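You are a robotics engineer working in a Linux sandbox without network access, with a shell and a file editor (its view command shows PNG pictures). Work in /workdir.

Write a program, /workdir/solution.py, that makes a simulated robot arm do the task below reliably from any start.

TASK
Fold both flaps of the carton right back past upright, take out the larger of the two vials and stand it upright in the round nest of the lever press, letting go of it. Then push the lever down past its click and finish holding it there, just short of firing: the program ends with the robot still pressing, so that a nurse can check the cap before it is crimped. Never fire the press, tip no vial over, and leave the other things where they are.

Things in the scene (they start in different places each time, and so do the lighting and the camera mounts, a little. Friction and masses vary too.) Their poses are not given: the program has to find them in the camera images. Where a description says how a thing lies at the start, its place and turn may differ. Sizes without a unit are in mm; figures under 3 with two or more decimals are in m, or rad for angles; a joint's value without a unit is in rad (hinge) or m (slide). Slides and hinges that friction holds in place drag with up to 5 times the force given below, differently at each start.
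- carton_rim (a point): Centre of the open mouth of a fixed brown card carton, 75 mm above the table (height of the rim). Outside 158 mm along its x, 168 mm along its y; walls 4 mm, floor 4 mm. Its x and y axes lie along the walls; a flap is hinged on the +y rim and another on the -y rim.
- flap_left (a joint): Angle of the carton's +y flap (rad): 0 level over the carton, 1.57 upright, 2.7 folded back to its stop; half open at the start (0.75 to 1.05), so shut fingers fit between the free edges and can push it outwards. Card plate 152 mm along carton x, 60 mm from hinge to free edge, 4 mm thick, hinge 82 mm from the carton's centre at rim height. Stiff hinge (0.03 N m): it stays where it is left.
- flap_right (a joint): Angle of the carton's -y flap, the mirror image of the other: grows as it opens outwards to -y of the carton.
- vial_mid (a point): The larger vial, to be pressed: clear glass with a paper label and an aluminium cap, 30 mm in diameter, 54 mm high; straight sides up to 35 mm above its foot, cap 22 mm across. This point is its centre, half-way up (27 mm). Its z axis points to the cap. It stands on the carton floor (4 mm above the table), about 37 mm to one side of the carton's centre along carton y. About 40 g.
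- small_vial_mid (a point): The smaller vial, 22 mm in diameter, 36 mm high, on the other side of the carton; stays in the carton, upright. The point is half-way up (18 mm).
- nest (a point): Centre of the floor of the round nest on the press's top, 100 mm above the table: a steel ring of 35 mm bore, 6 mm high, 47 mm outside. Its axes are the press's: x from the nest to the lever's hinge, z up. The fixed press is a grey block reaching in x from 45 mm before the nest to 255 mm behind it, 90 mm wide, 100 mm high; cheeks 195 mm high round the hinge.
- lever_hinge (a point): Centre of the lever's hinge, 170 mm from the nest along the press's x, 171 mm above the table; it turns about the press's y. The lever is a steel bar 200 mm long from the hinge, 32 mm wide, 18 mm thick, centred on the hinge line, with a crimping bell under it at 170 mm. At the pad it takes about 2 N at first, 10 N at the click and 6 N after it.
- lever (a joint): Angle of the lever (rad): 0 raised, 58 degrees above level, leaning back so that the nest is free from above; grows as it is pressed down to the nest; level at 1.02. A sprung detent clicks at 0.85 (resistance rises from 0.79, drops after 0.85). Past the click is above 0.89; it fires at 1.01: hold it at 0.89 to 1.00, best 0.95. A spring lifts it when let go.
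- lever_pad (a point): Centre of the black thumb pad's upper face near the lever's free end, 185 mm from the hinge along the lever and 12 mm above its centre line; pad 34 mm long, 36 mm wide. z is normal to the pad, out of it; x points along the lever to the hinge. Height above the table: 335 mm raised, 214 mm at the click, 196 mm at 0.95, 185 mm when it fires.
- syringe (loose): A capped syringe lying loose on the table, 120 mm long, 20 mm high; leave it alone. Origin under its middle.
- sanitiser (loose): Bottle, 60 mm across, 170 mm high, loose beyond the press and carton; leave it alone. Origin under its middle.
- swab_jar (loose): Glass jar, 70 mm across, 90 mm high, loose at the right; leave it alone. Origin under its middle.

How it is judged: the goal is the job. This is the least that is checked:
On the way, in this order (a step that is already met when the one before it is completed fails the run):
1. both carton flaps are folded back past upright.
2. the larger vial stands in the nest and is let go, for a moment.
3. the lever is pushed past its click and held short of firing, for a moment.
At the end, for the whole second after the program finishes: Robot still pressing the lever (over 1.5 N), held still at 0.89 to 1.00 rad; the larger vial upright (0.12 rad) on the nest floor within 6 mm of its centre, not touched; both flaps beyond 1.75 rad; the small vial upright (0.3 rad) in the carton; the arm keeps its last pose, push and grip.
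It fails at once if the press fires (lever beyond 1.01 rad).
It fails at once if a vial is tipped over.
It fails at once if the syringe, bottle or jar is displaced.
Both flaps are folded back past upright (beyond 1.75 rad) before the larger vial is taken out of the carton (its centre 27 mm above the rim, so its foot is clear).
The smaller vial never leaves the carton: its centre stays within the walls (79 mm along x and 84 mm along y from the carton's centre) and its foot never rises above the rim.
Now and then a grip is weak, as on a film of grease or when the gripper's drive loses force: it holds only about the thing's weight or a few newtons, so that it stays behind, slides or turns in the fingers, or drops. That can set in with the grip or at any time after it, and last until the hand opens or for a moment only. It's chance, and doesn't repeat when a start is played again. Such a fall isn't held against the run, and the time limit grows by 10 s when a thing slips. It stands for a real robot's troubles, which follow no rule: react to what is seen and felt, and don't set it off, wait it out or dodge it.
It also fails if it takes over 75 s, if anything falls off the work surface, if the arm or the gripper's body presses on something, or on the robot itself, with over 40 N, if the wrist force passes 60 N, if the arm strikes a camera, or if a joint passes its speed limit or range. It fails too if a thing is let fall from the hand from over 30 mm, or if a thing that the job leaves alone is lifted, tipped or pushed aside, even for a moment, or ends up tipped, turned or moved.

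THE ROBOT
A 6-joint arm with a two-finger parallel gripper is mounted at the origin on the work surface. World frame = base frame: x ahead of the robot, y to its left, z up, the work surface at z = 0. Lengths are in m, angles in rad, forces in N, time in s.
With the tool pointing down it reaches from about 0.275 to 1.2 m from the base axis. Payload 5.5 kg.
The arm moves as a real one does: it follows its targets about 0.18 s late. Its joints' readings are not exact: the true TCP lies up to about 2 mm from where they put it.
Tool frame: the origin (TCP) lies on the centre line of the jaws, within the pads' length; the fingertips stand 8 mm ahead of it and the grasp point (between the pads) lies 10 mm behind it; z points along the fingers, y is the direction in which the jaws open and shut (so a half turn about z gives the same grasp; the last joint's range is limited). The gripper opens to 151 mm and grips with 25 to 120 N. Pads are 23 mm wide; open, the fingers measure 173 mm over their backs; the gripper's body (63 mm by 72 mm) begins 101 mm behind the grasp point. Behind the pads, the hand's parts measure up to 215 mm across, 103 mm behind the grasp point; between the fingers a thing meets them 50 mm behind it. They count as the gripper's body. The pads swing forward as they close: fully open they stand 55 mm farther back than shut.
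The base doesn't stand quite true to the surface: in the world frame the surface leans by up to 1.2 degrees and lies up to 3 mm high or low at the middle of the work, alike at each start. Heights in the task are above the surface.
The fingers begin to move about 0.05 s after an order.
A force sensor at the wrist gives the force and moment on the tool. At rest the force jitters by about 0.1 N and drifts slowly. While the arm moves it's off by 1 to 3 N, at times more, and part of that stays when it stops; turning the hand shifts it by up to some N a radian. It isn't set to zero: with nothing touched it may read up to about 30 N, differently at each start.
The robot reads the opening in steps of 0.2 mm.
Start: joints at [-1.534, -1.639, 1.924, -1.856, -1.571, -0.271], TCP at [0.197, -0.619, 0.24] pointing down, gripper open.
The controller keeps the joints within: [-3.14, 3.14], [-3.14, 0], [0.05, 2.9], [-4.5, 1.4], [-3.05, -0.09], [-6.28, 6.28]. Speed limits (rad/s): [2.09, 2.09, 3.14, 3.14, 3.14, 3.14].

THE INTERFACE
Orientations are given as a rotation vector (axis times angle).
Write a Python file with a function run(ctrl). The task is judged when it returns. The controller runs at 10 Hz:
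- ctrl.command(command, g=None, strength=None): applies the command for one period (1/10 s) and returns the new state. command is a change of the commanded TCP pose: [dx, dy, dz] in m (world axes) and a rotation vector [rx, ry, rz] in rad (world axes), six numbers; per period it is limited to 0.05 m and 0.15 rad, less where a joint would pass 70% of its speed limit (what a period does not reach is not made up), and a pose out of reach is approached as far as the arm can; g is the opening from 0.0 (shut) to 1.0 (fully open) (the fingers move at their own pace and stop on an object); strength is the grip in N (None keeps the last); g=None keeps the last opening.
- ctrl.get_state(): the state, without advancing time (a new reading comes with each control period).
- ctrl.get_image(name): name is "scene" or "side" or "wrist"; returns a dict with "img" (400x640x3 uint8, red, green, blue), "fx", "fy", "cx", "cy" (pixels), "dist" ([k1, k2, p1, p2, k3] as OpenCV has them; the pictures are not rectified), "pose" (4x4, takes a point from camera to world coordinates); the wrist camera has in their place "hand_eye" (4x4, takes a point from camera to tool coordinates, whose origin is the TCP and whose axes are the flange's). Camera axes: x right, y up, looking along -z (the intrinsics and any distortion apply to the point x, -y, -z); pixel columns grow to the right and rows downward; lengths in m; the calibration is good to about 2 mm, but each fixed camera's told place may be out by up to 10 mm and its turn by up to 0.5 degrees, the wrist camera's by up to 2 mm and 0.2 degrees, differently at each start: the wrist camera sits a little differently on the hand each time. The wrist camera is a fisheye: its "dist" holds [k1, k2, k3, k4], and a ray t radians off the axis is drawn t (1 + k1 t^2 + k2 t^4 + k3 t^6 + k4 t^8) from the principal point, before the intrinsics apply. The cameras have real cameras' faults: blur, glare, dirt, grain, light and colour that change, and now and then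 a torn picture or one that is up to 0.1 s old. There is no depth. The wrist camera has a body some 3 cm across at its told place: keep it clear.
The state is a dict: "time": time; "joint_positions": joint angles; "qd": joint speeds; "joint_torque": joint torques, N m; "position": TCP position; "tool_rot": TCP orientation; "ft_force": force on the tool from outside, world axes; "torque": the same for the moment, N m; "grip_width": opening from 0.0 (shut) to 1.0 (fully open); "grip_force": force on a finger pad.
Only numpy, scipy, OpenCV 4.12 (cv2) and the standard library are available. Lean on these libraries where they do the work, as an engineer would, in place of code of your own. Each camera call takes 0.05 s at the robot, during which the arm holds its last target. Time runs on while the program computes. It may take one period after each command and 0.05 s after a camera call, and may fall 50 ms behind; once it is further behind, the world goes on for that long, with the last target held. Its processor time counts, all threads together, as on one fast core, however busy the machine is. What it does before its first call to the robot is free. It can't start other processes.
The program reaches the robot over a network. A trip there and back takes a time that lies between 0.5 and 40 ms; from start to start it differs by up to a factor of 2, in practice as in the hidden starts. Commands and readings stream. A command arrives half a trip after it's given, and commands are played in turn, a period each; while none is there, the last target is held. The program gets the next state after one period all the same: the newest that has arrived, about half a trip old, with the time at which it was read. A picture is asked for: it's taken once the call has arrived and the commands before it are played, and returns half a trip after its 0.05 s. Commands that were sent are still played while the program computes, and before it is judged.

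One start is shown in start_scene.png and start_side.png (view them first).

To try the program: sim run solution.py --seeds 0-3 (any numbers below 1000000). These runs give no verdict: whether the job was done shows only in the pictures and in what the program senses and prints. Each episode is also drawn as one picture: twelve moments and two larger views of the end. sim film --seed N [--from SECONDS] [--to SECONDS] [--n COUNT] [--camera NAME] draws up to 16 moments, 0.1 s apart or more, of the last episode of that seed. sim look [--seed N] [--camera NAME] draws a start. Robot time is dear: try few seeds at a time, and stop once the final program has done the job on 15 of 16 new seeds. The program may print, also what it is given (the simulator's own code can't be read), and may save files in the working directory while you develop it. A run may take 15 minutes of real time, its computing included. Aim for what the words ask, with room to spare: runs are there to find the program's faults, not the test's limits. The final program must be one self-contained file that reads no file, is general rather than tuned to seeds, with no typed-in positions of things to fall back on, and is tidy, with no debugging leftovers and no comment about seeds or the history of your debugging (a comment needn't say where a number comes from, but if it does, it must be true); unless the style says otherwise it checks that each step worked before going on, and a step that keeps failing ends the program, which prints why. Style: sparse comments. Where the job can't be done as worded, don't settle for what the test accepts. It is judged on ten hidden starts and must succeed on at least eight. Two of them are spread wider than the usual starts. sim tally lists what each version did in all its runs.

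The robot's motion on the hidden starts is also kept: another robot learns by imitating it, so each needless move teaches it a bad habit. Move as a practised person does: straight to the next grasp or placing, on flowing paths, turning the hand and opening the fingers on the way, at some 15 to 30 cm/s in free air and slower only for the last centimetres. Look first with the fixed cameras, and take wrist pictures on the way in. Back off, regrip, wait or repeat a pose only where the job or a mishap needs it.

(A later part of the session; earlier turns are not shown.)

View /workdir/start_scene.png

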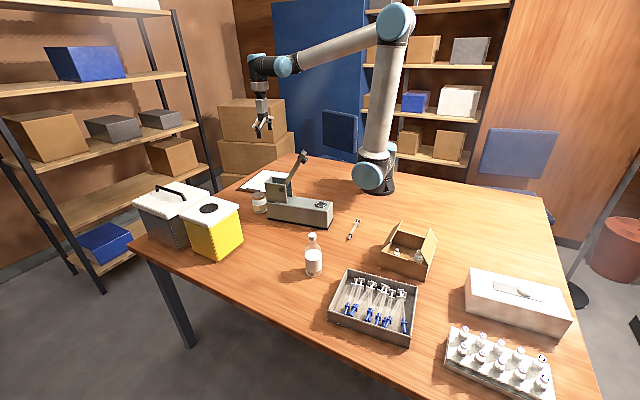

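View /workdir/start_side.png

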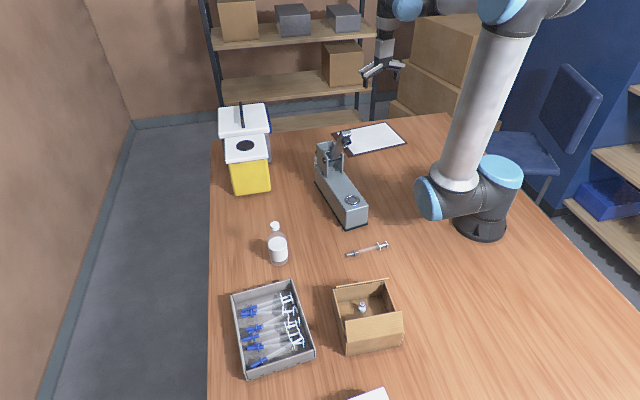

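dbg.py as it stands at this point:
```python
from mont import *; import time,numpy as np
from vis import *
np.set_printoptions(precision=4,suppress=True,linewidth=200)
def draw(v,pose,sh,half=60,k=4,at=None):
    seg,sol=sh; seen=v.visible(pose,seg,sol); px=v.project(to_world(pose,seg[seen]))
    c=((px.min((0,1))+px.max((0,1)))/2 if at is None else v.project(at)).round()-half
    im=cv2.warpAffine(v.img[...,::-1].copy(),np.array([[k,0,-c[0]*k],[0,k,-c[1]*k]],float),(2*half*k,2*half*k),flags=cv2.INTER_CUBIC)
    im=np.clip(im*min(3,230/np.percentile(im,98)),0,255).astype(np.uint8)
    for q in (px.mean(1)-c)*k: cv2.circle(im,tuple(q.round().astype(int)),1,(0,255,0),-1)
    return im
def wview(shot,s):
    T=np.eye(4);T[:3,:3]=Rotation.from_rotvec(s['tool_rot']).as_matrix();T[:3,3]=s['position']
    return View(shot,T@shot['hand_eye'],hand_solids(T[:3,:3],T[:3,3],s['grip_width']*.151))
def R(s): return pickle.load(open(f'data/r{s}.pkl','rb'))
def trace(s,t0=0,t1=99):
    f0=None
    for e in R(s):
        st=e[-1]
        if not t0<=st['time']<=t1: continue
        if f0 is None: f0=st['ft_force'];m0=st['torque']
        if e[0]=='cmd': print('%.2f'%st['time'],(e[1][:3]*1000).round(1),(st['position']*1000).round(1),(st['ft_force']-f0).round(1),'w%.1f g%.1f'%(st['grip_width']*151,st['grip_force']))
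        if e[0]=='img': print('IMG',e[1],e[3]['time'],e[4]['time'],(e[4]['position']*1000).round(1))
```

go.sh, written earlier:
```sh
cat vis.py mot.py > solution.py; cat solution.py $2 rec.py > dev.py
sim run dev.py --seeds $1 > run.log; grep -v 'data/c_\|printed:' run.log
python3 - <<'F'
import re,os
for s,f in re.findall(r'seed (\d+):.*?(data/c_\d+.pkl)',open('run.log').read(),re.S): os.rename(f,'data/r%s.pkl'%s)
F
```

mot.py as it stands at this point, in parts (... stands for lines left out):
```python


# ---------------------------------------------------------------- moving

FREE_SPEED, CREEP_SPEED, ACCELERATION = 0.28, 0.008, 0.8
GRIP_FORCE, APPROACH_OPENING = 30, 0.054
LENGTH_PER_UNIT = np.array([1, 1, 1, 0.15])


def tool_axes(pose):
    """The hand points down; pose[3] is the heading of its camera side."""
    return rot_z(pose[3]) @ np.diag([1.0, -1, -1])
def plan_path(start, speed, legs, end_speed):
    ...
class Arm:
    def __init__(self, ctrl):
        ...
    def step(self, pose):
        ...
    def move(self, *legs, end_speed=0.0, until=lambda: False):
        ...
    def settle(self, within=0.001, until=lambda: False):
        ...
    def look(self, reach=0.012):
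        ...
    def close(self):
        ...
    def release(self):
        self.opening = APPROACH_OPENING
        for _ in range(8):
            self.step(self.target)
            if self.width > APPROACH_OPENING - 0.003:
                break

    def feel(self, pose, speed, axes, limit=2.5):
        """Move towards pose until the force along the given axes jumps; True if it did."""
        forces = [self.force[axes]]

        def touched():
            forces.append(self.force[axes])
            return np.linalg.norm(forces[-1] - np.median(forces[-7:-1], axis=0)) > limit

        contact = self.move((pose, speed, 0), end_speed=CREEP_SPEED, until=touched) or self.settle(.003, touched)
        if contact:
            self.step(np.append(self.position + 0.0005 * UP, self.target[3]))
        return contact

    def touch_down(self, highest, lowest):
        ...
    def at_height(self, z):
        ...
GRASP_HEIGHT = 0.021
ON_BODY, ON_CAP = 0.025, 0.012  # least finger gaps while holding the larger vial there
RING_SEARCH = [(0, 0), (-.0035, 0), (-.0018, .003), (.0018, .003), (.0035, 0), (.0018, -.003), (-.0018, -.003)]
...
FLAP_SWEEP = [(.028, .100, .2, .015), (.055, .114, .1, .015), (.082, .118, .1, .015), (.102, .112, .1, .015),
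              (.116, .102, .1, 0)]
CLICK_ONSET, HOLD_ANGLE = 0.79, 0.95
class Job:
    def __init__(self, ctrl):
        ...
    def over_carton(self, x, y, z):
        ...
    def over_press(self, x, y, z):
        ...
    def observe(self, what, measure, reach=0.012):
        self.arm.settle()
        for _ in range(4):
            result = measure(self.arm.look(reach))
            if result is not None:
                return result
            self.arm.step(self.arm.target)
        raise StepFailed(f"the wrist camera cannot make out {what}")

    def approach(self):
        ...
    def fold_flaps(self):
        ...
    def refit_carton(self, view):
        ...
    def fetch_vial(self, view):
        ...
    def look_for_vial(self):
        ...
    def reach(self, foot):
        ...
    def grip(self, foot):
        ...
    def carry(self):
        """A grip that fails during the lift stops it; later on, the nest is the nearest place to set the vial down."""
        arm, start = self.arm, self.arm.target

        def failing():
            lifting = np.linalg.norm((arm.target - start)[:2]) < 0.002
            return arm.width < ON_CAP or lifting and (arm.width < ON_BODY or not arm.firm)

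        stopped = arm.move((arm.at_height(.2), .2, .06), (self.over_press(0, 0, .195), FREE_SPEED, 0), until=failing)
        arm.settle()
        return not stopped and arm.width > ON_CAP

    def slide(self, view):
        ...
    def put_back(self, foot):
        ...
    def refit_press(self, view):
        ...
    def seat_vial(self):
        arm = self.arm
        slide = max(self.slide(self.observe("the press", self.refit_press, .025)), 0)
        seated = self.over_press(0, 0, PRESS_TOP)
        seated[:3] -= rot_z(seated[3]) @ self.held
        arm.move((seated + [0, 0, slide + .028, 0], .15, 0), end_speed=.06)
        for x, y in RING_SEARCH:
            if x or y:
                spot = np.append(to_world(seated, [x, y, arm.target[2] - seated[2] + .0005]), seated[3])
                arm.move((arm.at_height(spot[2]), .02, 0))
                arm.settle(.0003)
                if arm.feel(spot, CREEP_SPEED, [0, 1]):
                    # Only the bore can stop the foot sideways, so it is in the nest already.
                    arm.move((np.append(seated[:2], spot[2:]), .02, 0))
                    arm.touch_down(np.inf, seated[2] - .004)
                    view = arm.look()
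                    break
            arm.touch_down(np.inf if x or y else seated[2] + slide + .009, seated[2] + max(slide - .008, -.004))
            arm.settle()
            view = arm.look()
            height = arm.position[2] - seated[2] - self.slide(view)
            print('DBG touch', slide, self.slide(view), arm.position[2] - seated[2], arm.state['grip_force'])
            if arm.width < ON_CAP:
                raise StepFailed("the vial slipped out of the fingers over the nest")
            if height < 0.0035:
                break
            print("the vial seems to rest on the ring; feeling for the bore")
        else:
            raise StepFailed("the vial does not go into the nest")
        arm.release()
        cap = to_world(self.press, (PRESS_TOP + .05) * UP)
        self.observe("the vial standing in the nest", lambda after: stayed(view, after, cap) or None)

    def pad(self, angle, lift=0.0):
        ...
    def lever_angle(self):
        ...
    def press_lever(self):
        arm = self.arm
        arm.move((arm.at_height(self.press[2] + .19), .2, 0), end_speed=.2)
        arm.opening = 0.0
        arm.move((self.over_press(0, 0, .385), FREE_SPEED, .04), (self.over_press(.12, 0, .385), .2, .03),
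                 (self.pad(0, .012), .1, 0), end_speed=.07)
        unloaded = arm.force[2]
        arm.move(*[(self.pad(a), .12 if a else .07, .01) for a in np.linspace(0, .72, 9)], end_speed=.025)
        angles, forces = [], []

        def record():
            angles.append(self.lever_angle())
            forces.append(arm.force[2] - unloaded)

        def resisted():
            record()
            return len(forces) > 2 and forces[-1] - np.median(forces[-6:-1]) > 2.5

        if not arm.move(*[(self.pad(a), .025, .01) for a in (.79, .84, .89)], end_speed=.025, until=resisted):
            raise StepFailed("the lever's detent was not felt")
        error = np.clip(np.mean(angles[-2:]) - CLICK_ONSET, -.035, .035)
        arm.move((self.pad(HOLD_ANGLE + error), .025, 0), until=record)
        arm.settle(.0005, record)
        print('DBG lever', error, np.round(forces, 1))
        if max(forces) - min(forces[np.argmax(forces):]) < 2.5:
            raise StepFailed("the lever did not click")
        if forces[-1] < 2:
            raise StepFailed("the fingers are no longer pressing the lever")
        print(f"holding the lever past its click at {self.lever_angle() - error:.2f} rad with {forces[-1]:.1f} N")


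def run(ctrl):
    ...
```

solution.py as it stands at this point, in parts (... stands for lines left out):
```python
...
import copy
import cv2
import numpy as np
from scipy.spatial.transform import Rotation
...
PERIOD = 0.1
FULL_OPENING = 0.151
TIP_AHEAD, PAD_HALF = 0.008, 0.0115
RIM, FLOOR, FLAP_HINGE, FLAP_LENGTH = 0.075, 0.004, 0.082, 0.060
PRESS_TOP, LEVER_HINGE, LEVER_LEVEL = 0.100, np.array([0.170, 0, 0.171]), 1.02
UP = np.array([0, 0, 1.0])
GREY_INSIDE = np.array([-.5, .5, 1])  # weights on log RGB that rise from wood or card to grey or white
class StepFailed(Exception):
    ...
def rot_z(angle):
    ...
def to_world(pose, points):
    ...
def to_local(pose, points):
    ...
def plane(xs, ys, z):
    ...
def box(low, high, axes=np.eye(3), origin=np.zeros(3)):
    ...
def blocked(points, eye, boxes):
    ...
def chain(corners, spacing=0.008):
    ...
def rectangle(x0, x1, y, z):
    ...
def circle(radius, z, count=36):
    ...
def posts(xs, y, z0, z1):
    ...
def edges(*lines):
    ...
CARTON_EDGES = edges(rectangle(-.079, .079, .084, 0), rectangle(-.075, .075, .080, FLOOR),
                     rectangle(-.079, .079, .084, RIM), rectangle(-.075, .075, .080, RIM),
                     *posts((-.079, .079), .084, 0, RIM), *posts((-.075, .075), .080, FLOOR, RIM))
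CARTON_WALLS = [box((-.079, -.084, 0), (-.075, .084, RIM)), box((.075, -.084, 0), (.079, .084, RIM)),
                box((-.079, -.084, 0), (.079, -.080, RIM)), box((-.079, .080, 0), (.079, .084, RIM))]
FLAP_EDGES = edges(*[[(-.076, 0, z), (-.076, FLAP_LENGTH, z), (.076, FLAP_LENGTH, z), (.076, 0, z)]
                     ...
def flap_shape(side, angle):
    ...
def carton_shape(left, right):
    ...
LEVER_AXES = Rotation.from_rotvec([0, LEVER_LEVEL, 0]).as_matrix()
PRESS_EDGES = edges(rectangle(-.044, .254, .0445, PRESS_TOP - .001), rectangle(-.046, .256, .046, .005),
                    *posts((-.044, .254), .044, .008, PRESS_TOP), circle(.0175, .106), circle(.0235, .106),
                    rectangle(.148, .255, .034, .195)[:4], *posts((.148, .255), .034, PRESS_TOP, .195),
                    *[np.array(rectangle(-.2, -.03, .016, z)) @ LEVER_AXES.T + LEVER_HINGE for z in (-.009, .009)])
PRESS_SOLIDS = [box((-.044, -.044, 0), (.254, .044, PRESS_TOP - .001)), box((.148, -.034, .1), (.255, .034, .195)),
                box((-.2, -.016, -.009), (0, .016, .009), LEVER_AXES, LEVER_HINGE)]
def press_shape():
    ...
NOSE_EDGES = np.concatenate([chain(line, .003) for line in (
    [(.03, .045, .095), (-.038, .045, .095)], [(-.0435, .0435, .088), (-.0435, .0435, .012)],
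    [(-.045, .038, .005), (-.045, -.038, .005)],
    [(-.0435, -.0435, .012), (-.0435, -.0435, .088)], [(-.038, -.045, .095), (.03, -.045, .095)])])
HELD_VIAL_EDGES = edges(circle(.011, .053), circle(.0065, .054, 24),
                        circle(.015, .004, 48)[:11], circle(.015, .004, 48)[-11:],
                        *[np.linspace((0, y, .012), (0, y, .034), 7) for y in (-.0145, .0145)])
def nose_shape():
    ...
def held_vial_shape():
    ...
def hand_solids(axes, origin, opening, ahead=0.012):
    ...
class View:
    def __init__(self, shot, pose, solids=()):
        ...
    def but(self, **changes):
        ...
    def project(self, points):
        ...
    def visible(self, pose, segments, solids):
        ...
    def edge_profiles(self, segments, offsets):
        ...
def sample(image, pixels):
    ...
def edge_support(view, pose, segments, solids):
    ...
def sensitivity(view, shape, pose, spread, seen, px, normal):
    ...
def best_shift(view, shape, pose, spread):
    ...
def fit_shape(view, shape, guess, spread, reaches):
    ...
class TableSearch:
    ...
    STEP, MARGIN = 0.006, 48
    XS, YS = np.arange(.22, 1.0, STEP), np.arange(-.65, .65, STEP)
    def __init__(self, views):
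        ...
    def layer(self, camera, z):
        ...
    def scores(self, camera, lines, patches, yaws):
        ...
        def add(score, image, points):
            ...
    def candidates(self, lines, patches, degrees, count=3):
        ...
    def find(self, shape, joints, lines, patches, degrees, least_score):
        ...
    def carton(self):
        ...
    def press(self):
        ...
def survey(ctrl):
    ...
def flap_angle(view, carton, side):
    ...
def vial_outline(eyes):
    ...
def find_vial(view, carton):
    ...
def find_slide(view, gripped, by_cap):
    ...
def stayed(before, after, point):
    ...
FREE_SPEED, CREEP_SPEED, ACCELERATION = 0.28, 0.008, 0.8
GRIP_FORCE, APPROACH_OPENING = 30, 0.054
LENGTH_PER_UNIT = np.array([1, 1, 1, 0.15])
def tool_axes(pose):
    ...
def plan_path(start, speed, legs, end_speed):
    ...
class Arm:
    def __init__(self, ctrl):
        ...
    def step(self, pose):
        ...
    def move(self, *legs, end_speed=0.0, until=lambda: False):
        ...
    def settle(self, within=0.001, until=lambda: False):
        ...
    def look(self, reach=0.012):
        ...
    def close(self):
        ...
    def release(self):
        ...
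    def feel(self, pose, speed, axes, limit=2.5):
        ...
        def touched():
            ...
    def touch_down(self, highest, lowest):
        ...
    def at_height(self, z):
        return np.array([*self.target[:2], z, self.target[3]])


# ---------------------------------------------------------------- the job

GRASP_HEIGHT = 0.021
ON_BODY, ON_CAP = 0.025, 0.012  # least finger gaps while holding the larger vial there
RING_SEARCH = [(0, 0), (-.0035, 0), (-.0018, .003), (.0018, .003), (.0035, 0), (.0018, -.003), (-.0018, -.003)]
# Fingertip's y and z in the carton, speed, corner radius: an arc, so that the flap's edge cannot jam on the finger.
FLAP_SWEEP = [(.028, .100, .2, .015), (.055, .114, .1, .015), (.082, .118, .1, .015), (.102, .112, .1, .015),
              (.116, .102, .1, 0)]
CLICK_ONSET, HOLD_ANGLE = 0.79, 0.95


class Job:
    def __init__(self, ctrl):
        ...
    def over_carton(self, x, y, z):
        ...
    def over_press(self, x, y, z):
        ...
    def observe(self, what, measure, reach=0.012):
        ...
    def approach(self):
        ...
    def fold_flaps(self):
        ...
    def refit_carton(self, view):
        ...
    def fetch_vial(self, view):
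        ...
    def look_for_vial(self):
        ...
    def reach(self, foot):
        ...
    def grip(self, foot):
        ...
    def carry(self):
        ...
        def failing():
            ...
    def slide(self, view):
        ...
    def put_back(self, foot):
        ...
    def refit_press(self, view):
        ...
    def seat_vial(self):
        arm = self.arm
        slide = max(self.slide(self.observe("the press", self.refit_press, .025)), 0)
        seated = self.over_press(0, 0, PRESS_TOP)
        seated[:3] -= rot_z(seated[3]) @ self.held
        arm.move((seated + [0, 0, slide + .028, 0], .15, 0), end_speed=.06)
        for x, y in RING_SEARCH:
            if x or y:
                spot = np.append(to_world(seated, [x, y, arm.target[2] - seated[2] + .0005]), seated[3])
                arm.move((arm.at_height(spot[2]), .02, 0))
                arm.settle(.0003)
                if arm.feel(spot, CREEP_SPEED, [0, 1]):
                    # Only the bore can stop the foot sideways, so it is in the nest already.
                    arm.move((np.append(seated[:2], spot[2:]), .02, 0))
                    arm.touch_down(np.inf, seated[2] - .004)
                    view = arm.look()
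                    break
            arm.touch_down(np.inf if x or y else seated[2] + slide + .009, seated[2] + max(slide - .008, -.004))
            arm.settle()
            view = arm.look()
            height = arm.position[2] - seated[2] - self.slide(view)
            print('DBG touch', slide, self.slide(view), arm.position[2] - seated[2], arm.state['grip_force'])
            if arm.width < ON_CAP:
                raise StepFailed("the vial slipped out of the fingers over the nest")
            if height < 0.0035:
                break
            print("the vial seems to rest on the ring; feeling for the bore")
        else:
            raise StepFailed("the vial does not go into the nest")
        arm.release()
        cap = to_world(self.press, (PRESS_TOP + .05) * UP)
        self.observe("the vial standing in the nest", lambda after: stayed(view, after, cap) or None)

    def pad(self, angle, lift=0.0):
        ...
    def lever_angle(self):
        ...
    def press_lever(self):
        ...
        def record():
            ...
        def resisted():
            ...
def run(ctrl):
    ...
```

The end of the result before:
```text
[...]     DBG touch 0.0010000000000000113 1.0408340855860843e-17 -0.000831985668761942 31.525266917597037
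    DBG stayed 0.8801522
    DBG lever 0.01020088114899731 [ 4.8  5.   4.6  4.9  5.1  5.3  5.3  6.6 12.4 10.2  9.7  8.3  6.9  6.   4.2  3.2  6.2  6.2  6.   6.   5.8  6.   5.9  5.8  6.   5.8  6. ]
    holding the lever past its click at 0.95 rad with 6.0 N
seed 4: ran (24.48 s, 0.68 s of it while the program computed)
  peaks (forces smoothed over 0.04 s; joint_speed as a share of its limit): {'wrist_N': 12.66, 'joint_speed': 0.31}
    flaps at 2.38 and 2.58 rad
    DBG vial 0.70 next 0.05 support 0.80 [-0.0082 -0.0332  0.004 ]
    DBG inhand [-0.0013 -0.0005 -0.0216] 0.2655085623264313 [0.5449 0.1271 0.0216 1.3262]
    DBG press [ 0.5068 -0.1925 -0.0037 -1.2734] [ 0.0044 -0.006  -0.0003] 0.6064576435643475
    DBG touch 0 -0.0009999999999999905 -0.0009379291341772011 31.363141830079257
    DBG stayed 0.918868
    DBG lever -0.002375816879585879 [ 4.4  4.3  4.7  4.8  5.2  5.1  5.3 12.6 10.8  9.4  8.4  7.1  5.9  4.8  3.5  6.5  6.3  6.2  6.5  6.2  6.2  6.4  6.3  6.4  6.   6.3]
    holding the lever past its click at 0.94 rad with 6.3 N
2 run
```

```bash
cd /workdir; sed -i 's/arm.settle(.0005, record)/arm.settle(.001, record)/; s/GRIP_FORCE, APPROACH_OPENING = 30/GRIP_FORCE, APPROACH_OPENING = 25/; s/arm.settle(.0003)/arm.settle(.0005)/' mot.py
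cat > inj_base.py <<'E'

_step = Arm.step; _refit = Job.refit_press; _grip = Job.grip; F = dict(on=False, done=False)
def grip(self, foot):
    r = _grip(self, foot)
    if not F['done']: F.update(on=True, done=True, z=self.arm.target[2])
    if MODE == 'high': self.held = self.held
    return r
def step(self, pose):
    up = pose[2] - F.get('z', 0); o = self.opening
    lim = dict(behind=.085, slide=.012, cap=.032).get(MODE)
    if F['on'] and lim:
        F['on'] = False; self.opening = .033; _step(self, self.target)
        if MODE == 'behind': lim = .05
        p = self.at_height(F['z'] + lim)
        for q in np.linspace(self.target, p, 4)[1:]: _step(self, q)
        for _ in range(3): _step(self, p)
        self.opening = 0.0
        for _ in range(3): _step(self, p)
        F['floor'] = p[2]
    if 'floor' in F:
        if pose[2] < F['floor']: pose = np.array([*pose[:2], F['floor'], pose[3]])
        else: del F['floor']
        if MODE != 'slide': F.pop('floor', 0)
    _step(self, pose)
    if F['on'] and MODE == 'weak':
        if up > .04: F['w'] = 1
        if self.opening: F['on'] = False
        elif 'w' in F: self.state = dict(self.state, grip_force=1.0)
def refit(self, view):
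    r = _refit(self, view)
    self.press[:3] = to_world(self.press, dict(ring=[.0042, 0, 0], side=[0, -.004, 0], high=[0, 0, -.005]).get(MODE, [0, 0, 0]))
    return r
Arm.step = step; Job.refit_press = refit; Job.grip = grip
E
n=15; for m in weak behind slide cap ring high; do (echo; echo "MODE='$m'"; cat inj_base.py) > inj.py; echo == $m; bash go.sh $n inj.py | grep -v 'drawn\|approach\|DBG carton\|1 run'; n=$((n+1)); done
```

```text
== weak
seed 15: ran (27.29 s, 0.66 s of it while the program computed)
  peaks (forces smoothed over 0.04 s; joint_speed as a share of its limit): {'wrist_N': 14.73, 'joint_speed': 0.33}
    flaps at 2.42 and 2.46 rad
    DBG vial 0.62 next 0.04 support 0.82 [-0.0031 -0.0385  0.004 ]
    DBG inhand [-0.0005  0.0013 -0.0216] 0.3127421438694 [0.4574 0.1024 0.0245 1.1625]
    DBG put back 0 0.055852414657369155
    the grip failed; taking the vial again
    DBG inhand [-0.0004  0.0012 -0.0212] 0.31942757964134216 [0.4574 0.1024 0.0245 1.1625]
    DBG press [ 0.5598 -0.1254 -0.0009 -1.8514] [ 0.0083  0.002  -0.0004] 0.5318231598198528
    DBG touch 0 -0.0009999999999999905 0.0001186474735977161 26.52572897794016
    DBG stayed 0.9344218
    DBG lever 3.442157114763589e-05 [ 5.7  5.7  5.8  5.6  5.6  5.8  6.   8.7 12.4 11.   9.4  8.2  7.2  6.   4.7  3.3  5.8  5.7  5.5  5.9  5.8  5.9  5.7  5.8  5.7  5.9]
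    holding the lever past its click at 0.95 rad with 5.9 N
== behind
seed 16: ran (29.77 s, 0.72 s of it while the program computed)
  peaks (forces smoothed over 0.04 s; joint_speed as a share of its limit): {'wrist_N': 14.92, 'joint_speed': 0.33}
    flaps at 2.26 and 2.46 rad
    DBG vial 0.57 next 0.13 support 0.80 [ 0.0092 -0.0426  0.004 ]
    DBG inhand [-0.0007 -0.0005 -0.0214] 0.20831607282161713 [0.4495 0.225  0.0254 1.7102]
    the grip failed; taking the vial again
    DBG vial 0.50 next 0.09 support 0.80 [ 0.0114 -0.0439  0.004 ]
    DBG inhand [ 0.0007 -0.0005 -0.0216] 0.1934392899274826 [0.4518 0.224  0.0254 1.7102]
    DBG press [ 0.5308 -0.236   0.0007 -1.2874] [ 0.0093 -0.0093  0.0004] 0.6122764535221876
    DBG touch 0 -0.0019999999999999914 -0.0016384577241905784 26.3815922212234
    DBG stayed 0.81093407
    DBG lever 0.012839760108244946 [ 4.6  4.6  5.2  5.4  5.5  6.   5.5  5.9  8.6 12.9 11.6  9.6  8.2  6.7  4.5  3.8  2.4  5.7  5.6  5.6  5.6  5.7  5.9  5.8]
    holding the lever past its click at 0.95 rad with 5.8 N
== slide
seed 17: ran (25.77 s, 0.64 s of it while the program computed)
  peaks (forces smoothed over 0.04 s; joint_speed as a share of its limit): {'wrist_N': 27.82, 'joint_speed': 0.29}
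    flaps at 2.30 and 2.42 rad
    DBG vial 0.66 next 0.03 support 0.80 [ 0.0027 -0.0355  0.004 ]
    DBG inhand [-0.0006 -0.0001 -0.0215] 0.22217097878456116 [0.5106 0.1975 0.0253 1.5919]
    DBG press [ 0.5864 -0.1242 -0.0001 -1.3637] [ 0.0033 -0.0018 -0.0003] 0.6313430999132961
    DBG touch 0.012000000000000021 0.01100000000000002 0.011155557922651785 26.53179139993881
    DBG stayed 0.76673895
    DBG lever 0.010650049021866503 [ 5.4  5.4  5.3  5.7  5.9  5.7  5.8  6.2 13.8 11.7 10.3  9.3  7.9  6.5  5.6  3.8  6.4  6.3  6.3  6.4  6.2  6.3  6.2  6.4  6.4  6.3  6.3]
    holding the lever past its click at 0.95 rad with 6.3 N
== cap
seed 18: ran (28.87 s, 0.75 s of it while the program computed)
  peaks (forces smoothed over 0.04 s; joint_speed as a share of its limit): {'wrist_N': 27.84, 'joint_speed': 0.35}
    flaps at 2.30 and 2.54 rad
    DBG vial 0.78 next 0.06 support 0.75 [0.0119 0.0392 0.004 ]
    DBG inhand [-0.0014 -0.0001 -0.0216] 0.20395956933498383 [0.4679 0.3303 0.0255 1.4124]
    DBG put back 0.032000000000000015 0.032107962324064536
    the grip failed; taking the vial again
    DBG inhand [-0.0014 -0.0003 -0.0215] 0.21776391565799713 [0.4679 0.3303 0.0255 1.4124]
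    DBG press [ 0.4459 -0.1582  0.0005 -1.307 ] [ 0.0141 -0.0069 -0.    ] 0.6378734351068911
    DBG touch 0 -0.0009999999999999905 -0.0015291909144239668 26.6716536173044
    DBG stayed 0.7441652
    DBG lever 0.015027969760560977 [ 7.   6.3  6.8  6.7  7.4  7.5  7.2  7.4 12.7 14.3 12.8 10.7  9.4  8.   6.9  5.4  5.5  7.4  7.   7.   7.3  7.2]
    holding the lever past its click at 0.95 rad with 7.2 N
== ring
seed 19: ran (28.79 s, 0.78 s of it while the program computed)
  peaks (forces smoothed over 0.04 s; joint_speed as a share of its limit): {'wrist_N': 14.28, 'joint_speed': 0.28}
    flaps at 2.34 and 2.58 rad
    DBG vial 0.69 next 0.03 support 0.77 [ 0.0005 -0.0391  0.004 ]
    DBG inhand [-0.0015  0.0006 -0.0214] 0.2768268585205078 [0.599  0.2014 0.0248 1.1681]
    DBG press [ 0.6157 -0.115  -0.0009 -1.4357] [ 0.0039 -0.0011 -0.0008] 0.498640475513935
    DBG touch 0 1.0408340855860843e-17 0.0050020494139469684 25.271572482924967
    the vial seems to rest on the ring; feeling for the bore
    DBG touch 0 -0.0019999999999999914 0.005716662158299773 26.151828693546122
    the vial seems to rest on the ring; feeling for the bore
    DBG touch 0 -0.0009999999999999905 0.005612314782199618 26.001428711497283
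    the vial seems to rest on the ring; feeling for the bore
    DBG touch 0 -0.0009999999999999905 -0.00025566696052022053 26.36956920310695
    DBG stayed 0.89312804
    DBG lever 0.011461505365926605 [ 5.5  6.   6.1  6.4  6.1  6.1  6.4  6.2 14.2 12.2 10.5  9.9  8.4  7.4  5.7  4.   6.5  6.4  6.3  6.3  6.3  6.4  6.2  6.5  6.4  6.2  6.4]
    holding the lever past its click at 0.95 rad with 6.4 N
== high
seed 20: ran (30.52 s, 0.72 s of it while the program computed)
  peaks (forces smoothed over 0.04 s; joint_speed as a share of its limit): {'wrist_N': 16.65, 'joint_speed': 0.33}
    flaps at 2.26 and 2.50 rad
    DBG vial 0.82 next 0.06 support 0.71 [-0.0027  0.0335  0.004 ]
    DBG inhand [-0.0001 -0.0004 -0.0216] 0.21283896267414093 [0.4359 0.3135 0.024  1.6814]
    DBG press [ 0.5314 -0.1891 -0.0012 -1.8363] [ 0.0052  0.0007 -0.0001] 0.5608211247346477
    DBG touch 0 -0.0009999999999999905 0.003983685788738325 26.81957011402119
    the vial seems to rest on the ring; feeling for the bore
    DBG touch 0 1.0408340855860843e-17 0.004070705209528264 26.21148475591326
    the vial seems to rest on the ring; feeling for the bore
    DBG touch 0 1.0408340855860843e-17 0.004084370332684897 26.072258464701008
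    the vial seems to rest on the ring; feeling for the bore
    DBG touch 0 -0.0009999999999999905 0.003973138644242397 26.77042807721591
    the vial seems to rest on the ring; feeling for the bore
    DBG stayed 0.8992891
    DBG lever -0.015318233863163666 [ 2.4  2.9  3.   3.5  3.4  4.3 10.6  9.   7.6  6.1  5.3  4.8  3.7  3.3  5.4  5.3  5.4  5.2  5.4  5.3  5.3  5.2  5.2  5.1  5.3]
    holding the lever past its click at 0.95 rad with 5.3 N
```

```bash
cd /workdir; python3 - <<'E'
s=open('mot.py').read()
s=s.replace("def feel(self, pose, speed, axes, limit=2.5):","def feel(self, pose, speed, axes, limit=2.5, within=0.0005):").replace("self.settle(.003, touched)","self.settle(within, touched)").replace("limit=5)","limit=5, within=.003)")
s=s.replace("        arm.settle(.001, record)\n","        for _ in range(3):\n            arm.step(arm.target)\n            record()\n")
s=s.replace("            arm.settle()\n            view = arm.look()","            view = arm.look()")
open('mot.py','w').write(s)
E
cat > inj.py <<'E'

_rel = Arm.release
def rel(self):
    if self.target[2] > .1:
        c = self.at_height(self.target[2] + .001); out = []
        for d in ([1,0],[-1,0],[0,1],[0,-1]):
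            self.move((c,.02,0))
            for _ in range(3): self.step(c)
            f0 = self.force
            self.move((np.append(to_world(c, [d[0]*.007, d[1]*.007, 0]), c[3]), .004, 0), end_speed=.004, until=lambda: np.linalg.norm((self.force-f0)[:2]) > 1.3)
            out.append(to_local(c, self.position)[:2] @ np.abs(d) * 1e3)
        print('DBG walls', np.round(out,1), 'centre %.1f %.1f' % ((out[0]+out[1])/2, (out[2]+out[3])/2))
        self.move((c,.02,0)); self.move((c-[0,0,.001,0],.02,0))
    _rel(self)
Arm.release = rel
E
bash go.sh 21-26 inj.py | grep 'seed.*ran\|walls\|holding\|stopped\|grip\|touch\|Error\|inhand'
```

```text
seed 21: ran (33.67 s, 0.81 s of it while the program computed)
    DBG inhand [-0.0013 -0.0008 -0.0214] 0.18805746734142303 [0.6112 0.2149 0.025  1.1284]
    the grip failed; taking the vial again
    DBG inhand [-0.0013 -0.0009 -0.0214] 0.2008025348186493 [0.6112 0.2149 0.025  1.1284]
    DBG touch 0 -0.0019999999999999914 -0.0006617873883047187 26.752336138451938
    DBG walls [ 1.7 -3.   4.3 -1.2] centre -0.7 1.6
    holding the lever past its click at 0.94 rad with 6.5 N
seed 22: ran (30.78 s, 0.78 s of it while the program computed)
    DBG inhand [-0.0002 -0.0008 -0.0216] 0.15554563701152802 [0.5388 0.2822 0.0242 1.5702]
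    DBG touch 0 -0.0019999999999999914 -0.0006448744558218977 26.61983464973673
    DBG walls [ 2.  -3.5  3.  -2.3] centre -0.8 0.4
    holding the lever past its click at 0.94 rad with 6.3 N
seed 23: ran (31.13 s, 0.75 s of it while the program computed)
    DBG inhand [-0.0022 -0.0007 -0.0216] 0.22104348242282867 [0.6195 0.2621 0.0259 1.3867]
    DBG touch 0 -0.0019999999999999914 -0.0014055948017081127 26.757583295184304
    DBG walls [ 3.2 -2.3  3.5 -1.8] centre 0.5 0.9
    holding the lever past its click at 0.95 rad with 5.6 N
seed 24: ran (30.92 s, 0.8 s of it while the program computed)
    DBG inhand [-0.0008  0.0009 -0.0216] 0.26719823479652405 [0.4319 0.26   0.0226 1.6912]
    DBG touch 0 -0.0019999999999999914 -0.0007472581167174142 26.647814369034677
    DBG walls [ 2.3 -3.   3.8 -1.6] centre -0.4 1.1
    holding the lever past its click at 0.94 rad with 5.3 N
seed 25: ran (31.71 s, 0.62 s of it while the program computed)
    DBG inhand [-0.0009  0.0013 -0.0216] 0.23089590668678284 [0.5122 0.1242 0.024  1.4574]
    the grip failed; taking the vial again
    DBG inhand [-0.001   0.001  -0.0212] 0.21773894131183624 [0.5122 0.1242 0.024  1.4574]
    DBG touch 0.0010000000000000113 1.0408340855860843e-17 -0.0003866635155227449 25.865962421285076
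    DBG walls [ 1.6 -3.9  2.8 -2.2] centre -1.2 0.3
    holding the lever past its click at 0.95 rad with 7.1 N
seed 26: ran (30.22 s, 0.66 s of it while the program computed)
    DBG inhand [-0.0008  0.0001 -0.0215] 0.28115662932395935 [0.4618 0.1951 0.0247 1.7806]
    DBG touch 1.0408340855860843e-17 -0.0009999999999999905 -0.000514315636816115 26.047100413215958
    DBG walls [ 2.4 -3.1  3.2 -2. ] centre -0.4 0.6
    holding the lever past its click at 0.95 rad with 6.5 N
```

```bash
cd /workdir; cat > t8.py <<'E'
from dbg import *
import re
P=[np.array(x.split(),float) for x in re.findall(r'DBG press \[(.*?)\]',open('run.log').read())]
for s,p,c in zip(range(21,27),P,re.findall('centre.*',open('run.log').read())):
    e=[e for e in R(s) if e[0]=='img' and e[1]=='wrist' and abs(e[3]['position'][2]-.195)<.004 and e[3]['grip_width']>.1][0];v=wview(e[2],e[3])
    H=p+[0,0,0,np.pi];o=[]
    for pol in([0,1,0],[0,0,1],[0,1,1],None):
        q,_=fit_shape(v.but(polarity=pol),nose_shape,p,[.001,.001,.0005,.01],(1,1));o.append((to_local(H,q[:3])[:2]*1e3).round(1))
    T=Rotation.from_rotvec(e[3]['tool_rot']).as_matrix();G=np.append(e[3]['position'],np.arctan2(T[1,0],T[0,0]))
    h,_=fit_shape(v.but(solids=()),held_vial_shape,np.append(to_world(G,[0,0,-.0216]),G[3]),[.0015,.001,1e-4,1e-3],(1.5,1,1))
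    print(s,c,*o,'held',(to_local(G,h[:3])[:2]*1e3).round(1),'drift',(to_local(G,e[4]['position'])*1e3).round(1))
trace(25,9.3,12)
E
python3 t8.py
```

```text
21 centre -0.7 1.6 [-0.4 -0.2] [-0.2 -0. ] [-0.3 -0.1] [-0.4  0. ] held [-1.3 -0.6] drift [-0.5  0.2  0. ]
22 centre -0.8 0.4 [-0.6 -0.1] [-0.4  0. ] [-0.5 -0. ] [-0.5 -0. ] held [-0.4 -0.5] drift [-0.4 -0.1  0. ]
23 centre 0.5 0.9 [-0.4 -0. ] [-0.   0.1] [-0.2  0.2] [-0.2  0.1] held [-1.9 -0.5] drift [-0.4  0.2 -0. ]
24 centre -0.4 1.1 [-0.3 -0.1] [-0.1  0.1] [-0.2 -0. ] [-0.2  0.2] held [-0.2  0.1] drift [-0.2  0.  -0. ]
25 centre -1.2 0.3 [-0.4 -0.2] [-0.2 -0.1] [-0.3 -0.1] [-0.4 -0.2] held [-1.2  0.4] drift [-0.3 -0.2 -0. ]
26 centre -0.4 0.6 [-0.6 -0.1] [-0.2  0. ] [-0.4  0. ] [-0.5  0. ] held [-0.6 -0. ] drift [-0.4 -0.1 -0. ]
9.36 [ 0.   0.  -7.7] [512.3 124.   51.3] [0. 0. 0.] w53.9 g0.0
9.46 [ 0.   0.  -7.7] [512.3 124.2  42.3] [-0.6 -0.3  0.4] w53.9 g0.0
9.56 [ 0.   0.  -3.7] [512.3 124.2  34.3] [-1.  -0.1 -0.9] w53.9 g0.0
9.66 [0. 0. 0.] [512.2 124.2  28.5] [-0.6 -0.1 -0.4] w53.9 g0.0
9.76 [0. 0. 0.] [512.1 124.2  25.6] [-0.5 -0.1 -0.2] w48.9 g0.0
9.86 [0. 0. 0.] [512.2 124.2  24.5] [-0.2 -0.3  0.1] w33.0 g0.0
9.96 [0. 0. 0.] [512.7 124.2  24.6] [-3.4 -0.  11.1] w28.3 g24.5
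10.06 [0. 0. 0.] [512.8 124.2  24.6] [-3.8  0.1 12.2] w28.3 g24.7
IMG wrist 10.0583 10.1167 [512.7 124.1  24.5]
10.22 [0.  0.  4.7] [512.3 124.2  24.3] [-0.5 -0.1 -0.5] w29.8 g2.7
10.32 [0. 0. 0.] [512.2 124.2  26.2] [-0.4  0.   0.4] w30.0 g1.8
10.42 [0. 0. 0.] [512.3 124.2  27.8] [-0.6 -0.4  0.2] w30.0 g1.7
IMG wrist 10.4167 10.475 [512.3 124.2  28.2]
10.57 [ 0.   0.  -0.8] [512.3 124.2  28.6] [-0.5 -0.2 -0.1] w30.0 g1.7
10.68 [ 0.   0.  -0.8] [512.3 124.2  28.3] [-0.6 -0.1  0.1] w30.0 g1.7
10.78 [ 0.   0.  -0.8] [512.3 124.2  27.7] [-0.6 -0.2  0.3] w30.0 g1.7
10.88 [ 0.   0.  -0.8] [512.3 124.2  27. ] [-0.6 -0.2  0.3] w30.0 g1.9
10.97 [ 0.   0.  -0.8] [512.3 124.2  26.2] [-0.3 -0.2  0.4] w30.0 g1.9
11.07 [ 0.   0.  -0.8] [512.3 124.2  25.5] [-0.4 -0.3  0.2] w30.0 g2.0
11.18 [0. 0. 0.] [512.3 124.2  24.7] [-0.5 -0.2  0.4] w30.0 g2.1
11.28 [0. 0. 0.] [512.2 124.2  24.3] [-0.3  0.1  0.5] w30.0 g2.1
11.38 [0. 0. 0.] [512.2 124.2  24.1] [-0.6 -0.1  0.5] w35.0 g0.0
11.47 [0. 0. 0.] [512.2 124.2  24. ] [-0.6  0.1  0.5] w50.9 g0.0
11.57 [0. 0. 0.] [512.2 124.2  24. ] [-0.6 -0.2  0.2] w53.9 g0.0
11.68 [0. 0. 0.] [512.2 124.2  24. ] [-0.7 -0.1  0.4] w53.9 g0.0
11.78 [0. 0. 0.] [512.3 124.2  24. ] [-0.4 -0.2  0.1] w48.9 g0.0
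11.88 [0. 0. 0.] [512.3 124.2  24. ] [-0.5  0.1  0.5] w33.0 g0.0
11.97 [0. 0. 0.] [512.6 124.2  24.3] [-0.8 -0.2  4.6] w28.3 g24.8
```

```bash
cd /workdir; python3 - <<'E'
s=open('mot.py').read()
s=s.replace("RING_SEARCH =","AIM_TRIM = np.array([-.0005, .0007, 0])  # mean offset of the bore from the visual aim, measured by touch, in hand axes\nRING_SEARCH =",1)
s=s.replace("seated[:3] -= rot_z(seated[3]) @ self.held","seated[:3] = to_world(seated, AIM_TRIM - self.held)")
open('mot.py','w').write(s)
E
cat vis.py mot.py | grep -v "print('DBG" > solution.py
OPENBLAS_NUM_THREADS=1 python3 - <<'E'
from dbg import *
for s in (2,8,11,13,30,34):
    d=L(s);f=lambda:TableSearch([View(d[n],d[n]['pose']) for n in('side','scene')]).carton()
    a=f();d['side']['img']=d['side']['img'][:350];b=f();print(s,None if b is None else (b-a)[:4])
E
sed -n '/- moving/,$p' solution.py; awk 'length>120' solution.py
```

```text
2 [0.0001 0.0006 0.     0.0004]
8 [ 0.0007 -0.0006 -0.     -0.0035]
11 [-0.0004 -0.0002 -0.     -0.0014]
13 [-0.0001  0.0005  0.      0.0037]
30 [-0.0001 -0.0001 -0.      0.0021]
34 [ 0.0015  0.0019 -0.     -0.0218]
# ---------------------------------------------------------------- moving

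FREE_SPEED, CREEP_SPEED, ACCELERATION = 0.28, 0.008, 0.8
GRIP_FORCE, APPROACH_OPENING = 25, 0.054
LENGTH_PER_UNIT = np.array([1, 1, 1, 0.15])


def tool_axes(pose):
    """The hand points down; pose[3] is the heading of its camera side."""
    return rot_z(pose[3]) @ np.diag([1.0, -1, -1])


def plan_path(start, speed, legs, end_speed):
    """One pose per period along legs of (pose, top speed, corner radius)."""
    corners = [start] + [leg[0] for leg in legs]
    points, limits = [start[None]], [[max(speed, 0.01)]]
    t = np.linspace(0, 1, 31)[1:, None]
    for i, (corner, top, radius) in enumerate(legs):
        following = legs[min(i + 1, len(legs) - 1)]
        enter, leave = (corner + d * min(radius / (np.linalg.norm(d * LENGTH_PER_UNIT) + 1e-9), 0.5)
                        for d in (corners[i] - corner, following[0] - corner))
        points += [points[-1][-1] * (1 - t) + enter * t, enter * (1 - t) ** 2 + 2 * corner * t * (1 - t) + leave * t ** 2]
        limits += [np.full(30, top), np.linspace(top, following[1], 30)]
    points, limits = np.concatenate(points), np.concatenate(limits)
    keep = np.append(True, np.linalg.norm(np.diff(points, axis=0), axis=1) > 1e-7)
    points, limits = points[keep], limits[keep]
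    if len(points) < 3:
        return points[-1:]
    steps = np.diff(points, axis=0) * LENGTH_PER_UNIT
    lengths = np.linalg.norm(steps, axis=1)
    bends = np.linalg.norm(np.diff(steps / lengths[:, None], axis=0), axis=1) / lengths[1:]
    limits[1:-1] = np.minimum(limits[1:-1], np.maximum(np.sqrt(ACCELERATION / (bends + 1e-6)), 0.02))
    limits[-1] = end_speed
    for i in range(len(lengths)):
        limits[i + 1] = min(limits[i + 1], np.sqrt(limits[i] ** 2 + 2 * ACCELERATION * lengths[i]))
    for i in reversed(range(len(lengths))):
        limits[i] = min(limits[i], np.sqrt(limits[i + 1] ** 2 + 2 * ACCELERATION * lengths[i]))
    times = np.append(0, np.cumsum(2 * lengths / (limits[1:] + limits[:-1])))
    ticks = np.linspace(0, times[-1], int(np.ceil(times[-1] / PERIOD)) + 1)[1:]
    return np.stack([np.interp(ticks, times, column) for column in points.T], 1)


class Arm:
    def __init__(self, ctrl):
        self.ctrl = ctrl
        self.state = ctrl.get_state()
        axes = Rotation.from_rotvec(self.state["tool_rot"]).as_matrix()
        self.target = np.append(self.state["position"], np.arctan2(axes[1, 0], axes[0, 0]))
        self.speed = 0.0
        self.opening = None

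    position = property(lambda self: np.array(self.state["position"]))
    force = property(lambda self: np.array(self.state["ft_force"]))
    width = property(lambda self: self.state["grip_width"] * FULL_OPENING)
    firm = property(lambda self: self.state["grip_force"] > GRIP_FORCE / 2)
    pose = property(lambda self: np.append(self.position, self.target[3]))

    def step(self, pose):
        turn = Rotation.from_matrix(tool_axes(pose) @ tool_axes(self.target).T).as_rotvec()
        change = pose - self.target
        g = None if self.opening is None else self.opening / FULL_OPENING
        self.state = self.ctrl.command(np.append(change[:3], turn), g=g, strength=GRIP_FORCE)
        self.target, self.speed = pose, np.linalg.norm(change * LENGTH_PER_UNIT) / PERIOD

    def move(self, *legs, end_speed=0.0, until=lambda: False):
        for pose in plan_path(self.target, self.speed, legs, end_speed):
            self.step(pose)
            if until():
                return True
        return False

    def settle(self, within=0.001, until=lambda: False):
        for _ in range(8):
            if np.linalg.norm(self.position - self.target[:3]) < within:
                break
            self.step(self.target)
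            if until():
                return True
        return False

    def look(self, reach=0.012):
        """A wrist picture; whatever lies behind the fingers, up to reach beyond the TCP, counts as hidden."""
        self.state = self.ctrl.get_state()
        tool = np.eye(4)
        tool[:3, :3], tool[:3, 3] = Rotation.from_rotvec(self.state["tool_rot"]).as_matrix(), self.position
        shot = self.ctrl.get_image("wrist")
        return View(shot, tool @ shot["hand_eye"], hand_solids(tool[:3, :3], tool[:3, 3], self.width, reach))

    def close(self):
        self.opening = 0.0
        for tick in range(10):
            width = self.width
            self.step(self.target)
            if tick > 1 and width - self.width < 0.001:
                break

    def release(self):
        self.opening = APPROACH_OPENING
        for _ in range(8):
            self.step(self.target)
            if self.width > APPROACH_OPENING - 0.003:
                break

    def feel(self, pose, speed, axes, limit=2.5, within=0.0005):
        """Move towards pose until the force along the given axes jumps; True if it did."""
        forces = [self.force[axes]]

        def touched():
            forces.append(self.force[axes])
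            return np.linalg.norm(forces[-1] - np.median(forces[-7:-1], axis=0)) > limit

        contact = self.move((pose, speed, 0), end_speed=CREEP_SPEED, until=touched) or self.settle(within, touched)
        if contact:
            self.step(np.append(self.position + 0.0005 * UP, self.target[3]))
        return contact

    def touch_down(self, highest, lowest):
        """Lower the load, creeping between the two TCP heights; True if it met something."""
        if self.target[2] > highest and self.feel(self.at_height(highest), .08, [2], limit=5, within=.003):
            return True
        return self.feel(self.at_height(lowest), CREEP_SPEED, [2])

    def at_height(self, z):
        return np.array([*self.target[:2], z, self.target[3]])


# ---------------------------------------------------------------- the job

GRASP_HEIGHT = 0.021
ON_BODY, ON_CAP = 0.025, 0.012  # least finger gaps while holding the larger vial there
AIM_TRIM = np.array([-.0005, .0007, 0])  # mean offset of the bore from the visual aim, measured by touch, in hand axes
RING_SEARCH = [(0, 0), (-.0035, 0), (-.0018, .003), (.0018, .003), (.0035, 0), (.0018, -.003), (-.0018, -.003)]
# Fingertip's y and z in the carton, speed, corner radius: an arc, so that the flap's edge cannot jam on the finger.
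FLAP_SWEEP = [(.028, .100, .2, .015), (.055, .114, .1, .015), (.082, .118, .1, .015), (.102, .112, .1, .015),
              (.116, .102, .1, 0)]
CLICK_ONSET, HOLD_ANGLE = 0.79, 0.95


class Job:
    def __init__(self, ctrl):
        self.arm = Arm(ctrl)
        self.carton, self.press = survey(ctrl)
        self.surveyed = self.carton.copy()
        self.held = None

    def over_carton(self, x, y, z):
        return np.append(to_world(self.carton, [x, y, z]), self.carton[3] + np.pi / 2)

    def over_press(self, x, y, z):
        """The camera side of the hand faces away from the lever."""
        return np.append(to_world(self.press, [x, y, z]), self.press[3] + np.pi)

    def observe(self, what, measure, reach=0.012):
        self.arm.settle()
        for _ in range(4):
            result = measure(self.arm.look(reach))
            if result is not None:
                return result
            self.arm.step(self.arm.target)
        raise StepFailed(f"the wrist camera cannot make out {what}")

    def approach(self):
        arm, goal = self.arm, self.over_carton(0, -.06, .22)
        way = goal - arm.target
        length = np.linalg.norm(way[:2])
        lever = (to_world(self.press, [[.06, 0, 0], [.25, 0, 0]]) - arm.target[:3])[:, :2]
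        aside = lever @ [way[1], -way[0]] / length
        if aside.min() < .12 and aside.max() > -.12:
            shares = np.clip((lever[0] @ way[:2] / length + np.array([-.14, .07])) / length, .05, .95)
            vias = [np.array([*(arm.target + share * way)[:2], .41, 0]) for share in shares]
        else:
            shares = np.array([0.85])
            vias = [arm.target + shares[0] * way]
        for via, share in zip(vias, shares):
            via[3] = arm.target[3] + way[3] * share / shares[-1]
        arm.opening = 0.0
        arm.move(*[(via, FREE_SPEED, .1) for via in vias], (goal, FREE_SPEED, 0), end_speed=.12)
        seen, support = fit_shape(arm.look(), carton_shape, self.carton, [.012, .012, .005, .03, .1, .1], (3, 2, 1.5, 1))
        if support > 0.15:
            # The picture's age blurs the place along the way, so that correction is not taken in full.
            shift = to_local(self.carton, seen[:3]) * [1, 0.85, 0]
            self.carton = np.append(to_world(self.carton, shift), seen[3:])

    def fold_flaps(self):
        legs, sides = [(self.over_carton(0, 0, .16), .2, .04)], (1, -1)
        for _ in range(3):
            for side in sides:
                legs += [(self.over_carton(0, side * (y - PAD_HALF - .002), z + TIP_AHEAD), speed, radius)
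                         for y, z, speed, radius in FLAP_SWEEP]
            self.arm.move(*legs)
            view = self.observe("the carton", self.refit_carton)
            angles = [flap_angle(view, self.carton, side) for side in (1, -1)]
            print(f"flaps at {angles[0]:.2f} and {angles[1]:.2f} rad")
            if min(angles) > 1.95:
                # The fixed cameras misplace the press much as they did the carton.
                self.press[:3] += (self.carton - self.surveyed)[:3]
                return view
            sides = (1, -1) if angles[0] <= 1.95 else (-1,)
            legs = [(self.arm.at_height(.17), .2, .02), (self.over_carton(0, 0, .17), .2, .03)]
        raise StepFailed("the flaps do not stay folded back")

    def refit_carton(self, view):
        guess = np.append(self.carton[:4], [2.4, 2.4])
        pose, support = fit_shape(view, carton_shape, guess, [.007, .007, .005, .02, .15, .15], (3, 2, 1.5, 1, 1))
        if support > 0.12:
            self.carton = pose
            return view

    def fetch_vial(self, view):
        """Bring the larger vial over the nest, picking it up afresh if the grip fails."""
        foot = find_vial(view, self.carton)
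        for _ in range(5):
            if foot is None:
                foot = self.look_for_vial()
            self.reach(foot)
            if not self.grip(foot):
                self.arm.release()
            elif self.carry():
                return
            elif self.arm.width > ON_CAP:
                self.put_back(foot)
            else:
                foot = None
            print("the grip failed; taking the vial again")
        raise StepFailed("the fingers get no lasting grip on the larger vial")

    def look_for_vial(self):
        arm, post = self.arm, self.over_carton(0, -.08, .17)
        arm.opening = APPROACH_OPENING
        arm.move((arm.at_height(max(arm.target[2], post[2])), .2, .04), (post, FREE_SPEED, 0))
        return self.observe("the larger vial standing in the carton", lambda view: find_vial(view, self.carton))

    def reach(self, foot):
        arm, pose = self.arm, np.append(foot + GRASP_HEIGHT * UP, self.carton[3] + np.pi / 2)
        way_in = [(pose + [0, 0, .087, 0], .2, .035), (pose + [0, 0, .025, 0], .15, 0)]
        arm.opening = APPROACH_OPENING
        arm.move(*(way_in if arm.target[2] > RIM else []), (pose, .08, 0))
        arm.settle(.005)

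    def grip(self, foot):
        """Close on the vial, and note where its foot is in the hand."""
        arm = self.arm
        arm.close()
        seen, support = fit_shape(arm.look().but(solids=()), held_vial_shape, np.append(foot, arm.target[3]),
                                  [.0015, .001, 1e-4, 1e-3], (1.5, 1, 1))
        self.held = to_local(arm.pose, seen[:3] if support > 0.12 else foot)
        return ON_BODY < arm.width < 0.034 and arm.firm

    def carry(self):
        """A grip that fails during the lift stops it; later on, the nest is the nearest place to set the vial down."""
        arm, start = self.arm, self.arm.target

        def failing():
            lifting = np.linalg.norm((arm.target - start)[:2]) < 0.002
            return arm.width < ON_CAP or lifting and (arm.width < ON_BODY or not arm.firm)

        stopped = arm.move((arm.at_height(.2), .2, .06), (self.over_press(0, 0, .195), FREE_SPEED, 0), until=failing)
        arm.settle()
        return not stopped and arm.width > ON_CAP

    def slide(self, view):
        hand = self.arm.pose
        return find_slide(view, np.append(to_world(hand, self.held), hand[3]), self.arm.width < ON_BODY)

    def put_back(self, foot):
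        arm, gripped = self.arm, foot[2] + GRASP_HEIGHT
        slide = max(self.slide(arm.look()), 0)
        arm.touch_down(gripped + slide + .006, gripped + max(slide - .006, 0))
        arm.release()

    def refit_press(self, view):
        flap = [(low, high, rot_z(self.carton[3]) @ axes, to_world(self.carton, origin))
                for low, high, axes, origin in flap_shape(-1, self.carton[5])[1]]
        pose, support = fit_shape(view.but(polarity=GREY_INSIDE, solids=view.solids + flap), nose_shape, self.press,
                                  [.009, .009, .0012, .02], (2, 1.5, 1, 1))
        if support > 0.3:
            self.press = pose
            return view

    def seat_vial(self):
        arm = self.arm
        slide = max(self.slide(self.observe("the press", self.refit_press, .025)), 0)
        seated = self.over_press(0, 0, PRESS_TOP)
        seated[:3] = to_world(seated, AIM_TRIM - self.held)
        arm.move((seated + [0, 0, slide + .028, 0], .15, 0), end_speed=.06)
        for x, y in RING_SEARCH:
            if x or y:
                spot = np.append(to_world(seated, [x, y, arm.target[2] - seated[2] + .0005]), seated[3])
                arm.move((arm.at_height(spot[2]), .02, 0))
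                arm.settle(.0005)
                if arm.feel(spot, CREEP_SPEED, [0, 1]):
                    # Only the bore can stop the foot sideways, so it is in the nest already.
                    arm.move((np.append(seated[:2], spot[2:]), .02, 0))
                    arm.touch_down(np.inf, seated[2] - .004)
                    view = arm.look()
                    break
            arm.touch_down(np.inf if x or y else seated[2] + slide + .009, seated[2] + max(slide - .008, -.004))
            view = arm.look()
            height = arm.position[2] - seated[2] - self.slide(view)
            if arm.width < ON_CAP:
                raise StepFailed("the vial slipped out of the fingers over the nest")
            if height < 0.0035:
                break
            print("the vial seems to rest on the ring; feeling for the bore")
        else:
            raise StepFailed("the vial does not go into the nest")
        arm.release()
        cap = to_world(self.press, (PRESS_TOP + .05) * UP)
        self.observe("the vial standing in the nest", lambda after: stayed(view, after, cap) or None)

    def pad(self, angle, lift=0.0):
        """The hand's pose with the fingertips' outer edge on the middle of the thumb pad."""
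        point = LEVER_HINGE + Rotation.from_rotvec([0, LEVER_LEVEL - angle, 0]).apply([-.187, 0, .012 + lift])
        return self.over_press(*(point + [PAD_HALF, 0, TIP_AHEAD]))

    def lever_angle(self):
        x, _, z = to_local(self.press, self.arm.position) - [PAD_HALF, 0, TIP_AHEAD] - LEVER_HINGE
        return LEVER_LEVEL - np.arctan2(z, -x) + np.arctan2(.012, .187)

    def press_lever(self):
        arm = self.arm
        arm.move((arm.at_height(self.press[2] + .19), .2, 0), end_speed=.2)
        arm.opening = 0.0
        arm.move((self.over_press(0, 0, .385), FREE_SPEED, .04), (self.over_press(.12, 0, .385), .2, .03),
                 (self.pad(0, .012), .1, 0), end_speed=.07)
        unloaded = arm.force[2]
        arm.move(*[(self.pad(a), .12 if a else .07, .01) for a in np.linspace(0, .72, 9)], end_speed=.025)
        angles, forces = [], []

        def record():
            angles.append(self.lever_angle())
            forces.append(arm.force[2] - unloaded)

        def resisted():
            record()
            return len(forces) > 2 and forces[-1] - np.median(forces[-6:-1]) > 2.5

        if not arm.move(*[(self.pad(a), .025, .01) for a in (.79, .84, .89)], end_speed=.025, until=resisted):
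            raise StepFailed("the lever's detent was not felt")
        error = np.clip(np.mean(angles[-2:]) - CLICK_ONSET, -.035, .035)
        arm.move((self.pad(HOLD_ANGLE + error), .025, 0), until=record)
        for _ in range(3):
            arm.step(arm.target)
            record()
        if max(forces) - min(forces[np.argmax(forces):]) < 2.5:
            raise StepFailed("the lever did not click")
        if forces[-1] < 2:
            raise StepFailed("the fingers are no longer pressing the lever")
        print(f"holding the lever past its click at {self.lever_angle() - error:.2f} rad with {forces[-1]:.1f} N")


def run(ctrl):
    try:
        job = Job(ctrl)
        job.approach()
        job.fetch_vial(job.fold_flaps())
        job.seat_vial()
        job.press_lever()
    except StepFailed as reason:
        print(f"stopped: {reason}")
            yield joint[k, i, j] / len(scores), [np.array([self.XS[i + a], self.YS[j + b], 0, yaws[k]]) for a, b in peaks]
            fits = [fit_shape(view, shape, np.append(pose, joints), [.007, .007, .0005, .04] + [.1] * len(joints), (2, 1.5, 1))
        points += [points[-1][-1] * (1 - t) + enter * t, enter * (1 - t) ** 2 + 2 * corner * t * (1 - t) + leave * t ** 2]
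        seen, support = fit_shape(arm.look(), carton_shape, self.carton, [.012, .012, .005, .03, .1, .1], (3, 2, 1.5, 1))
```

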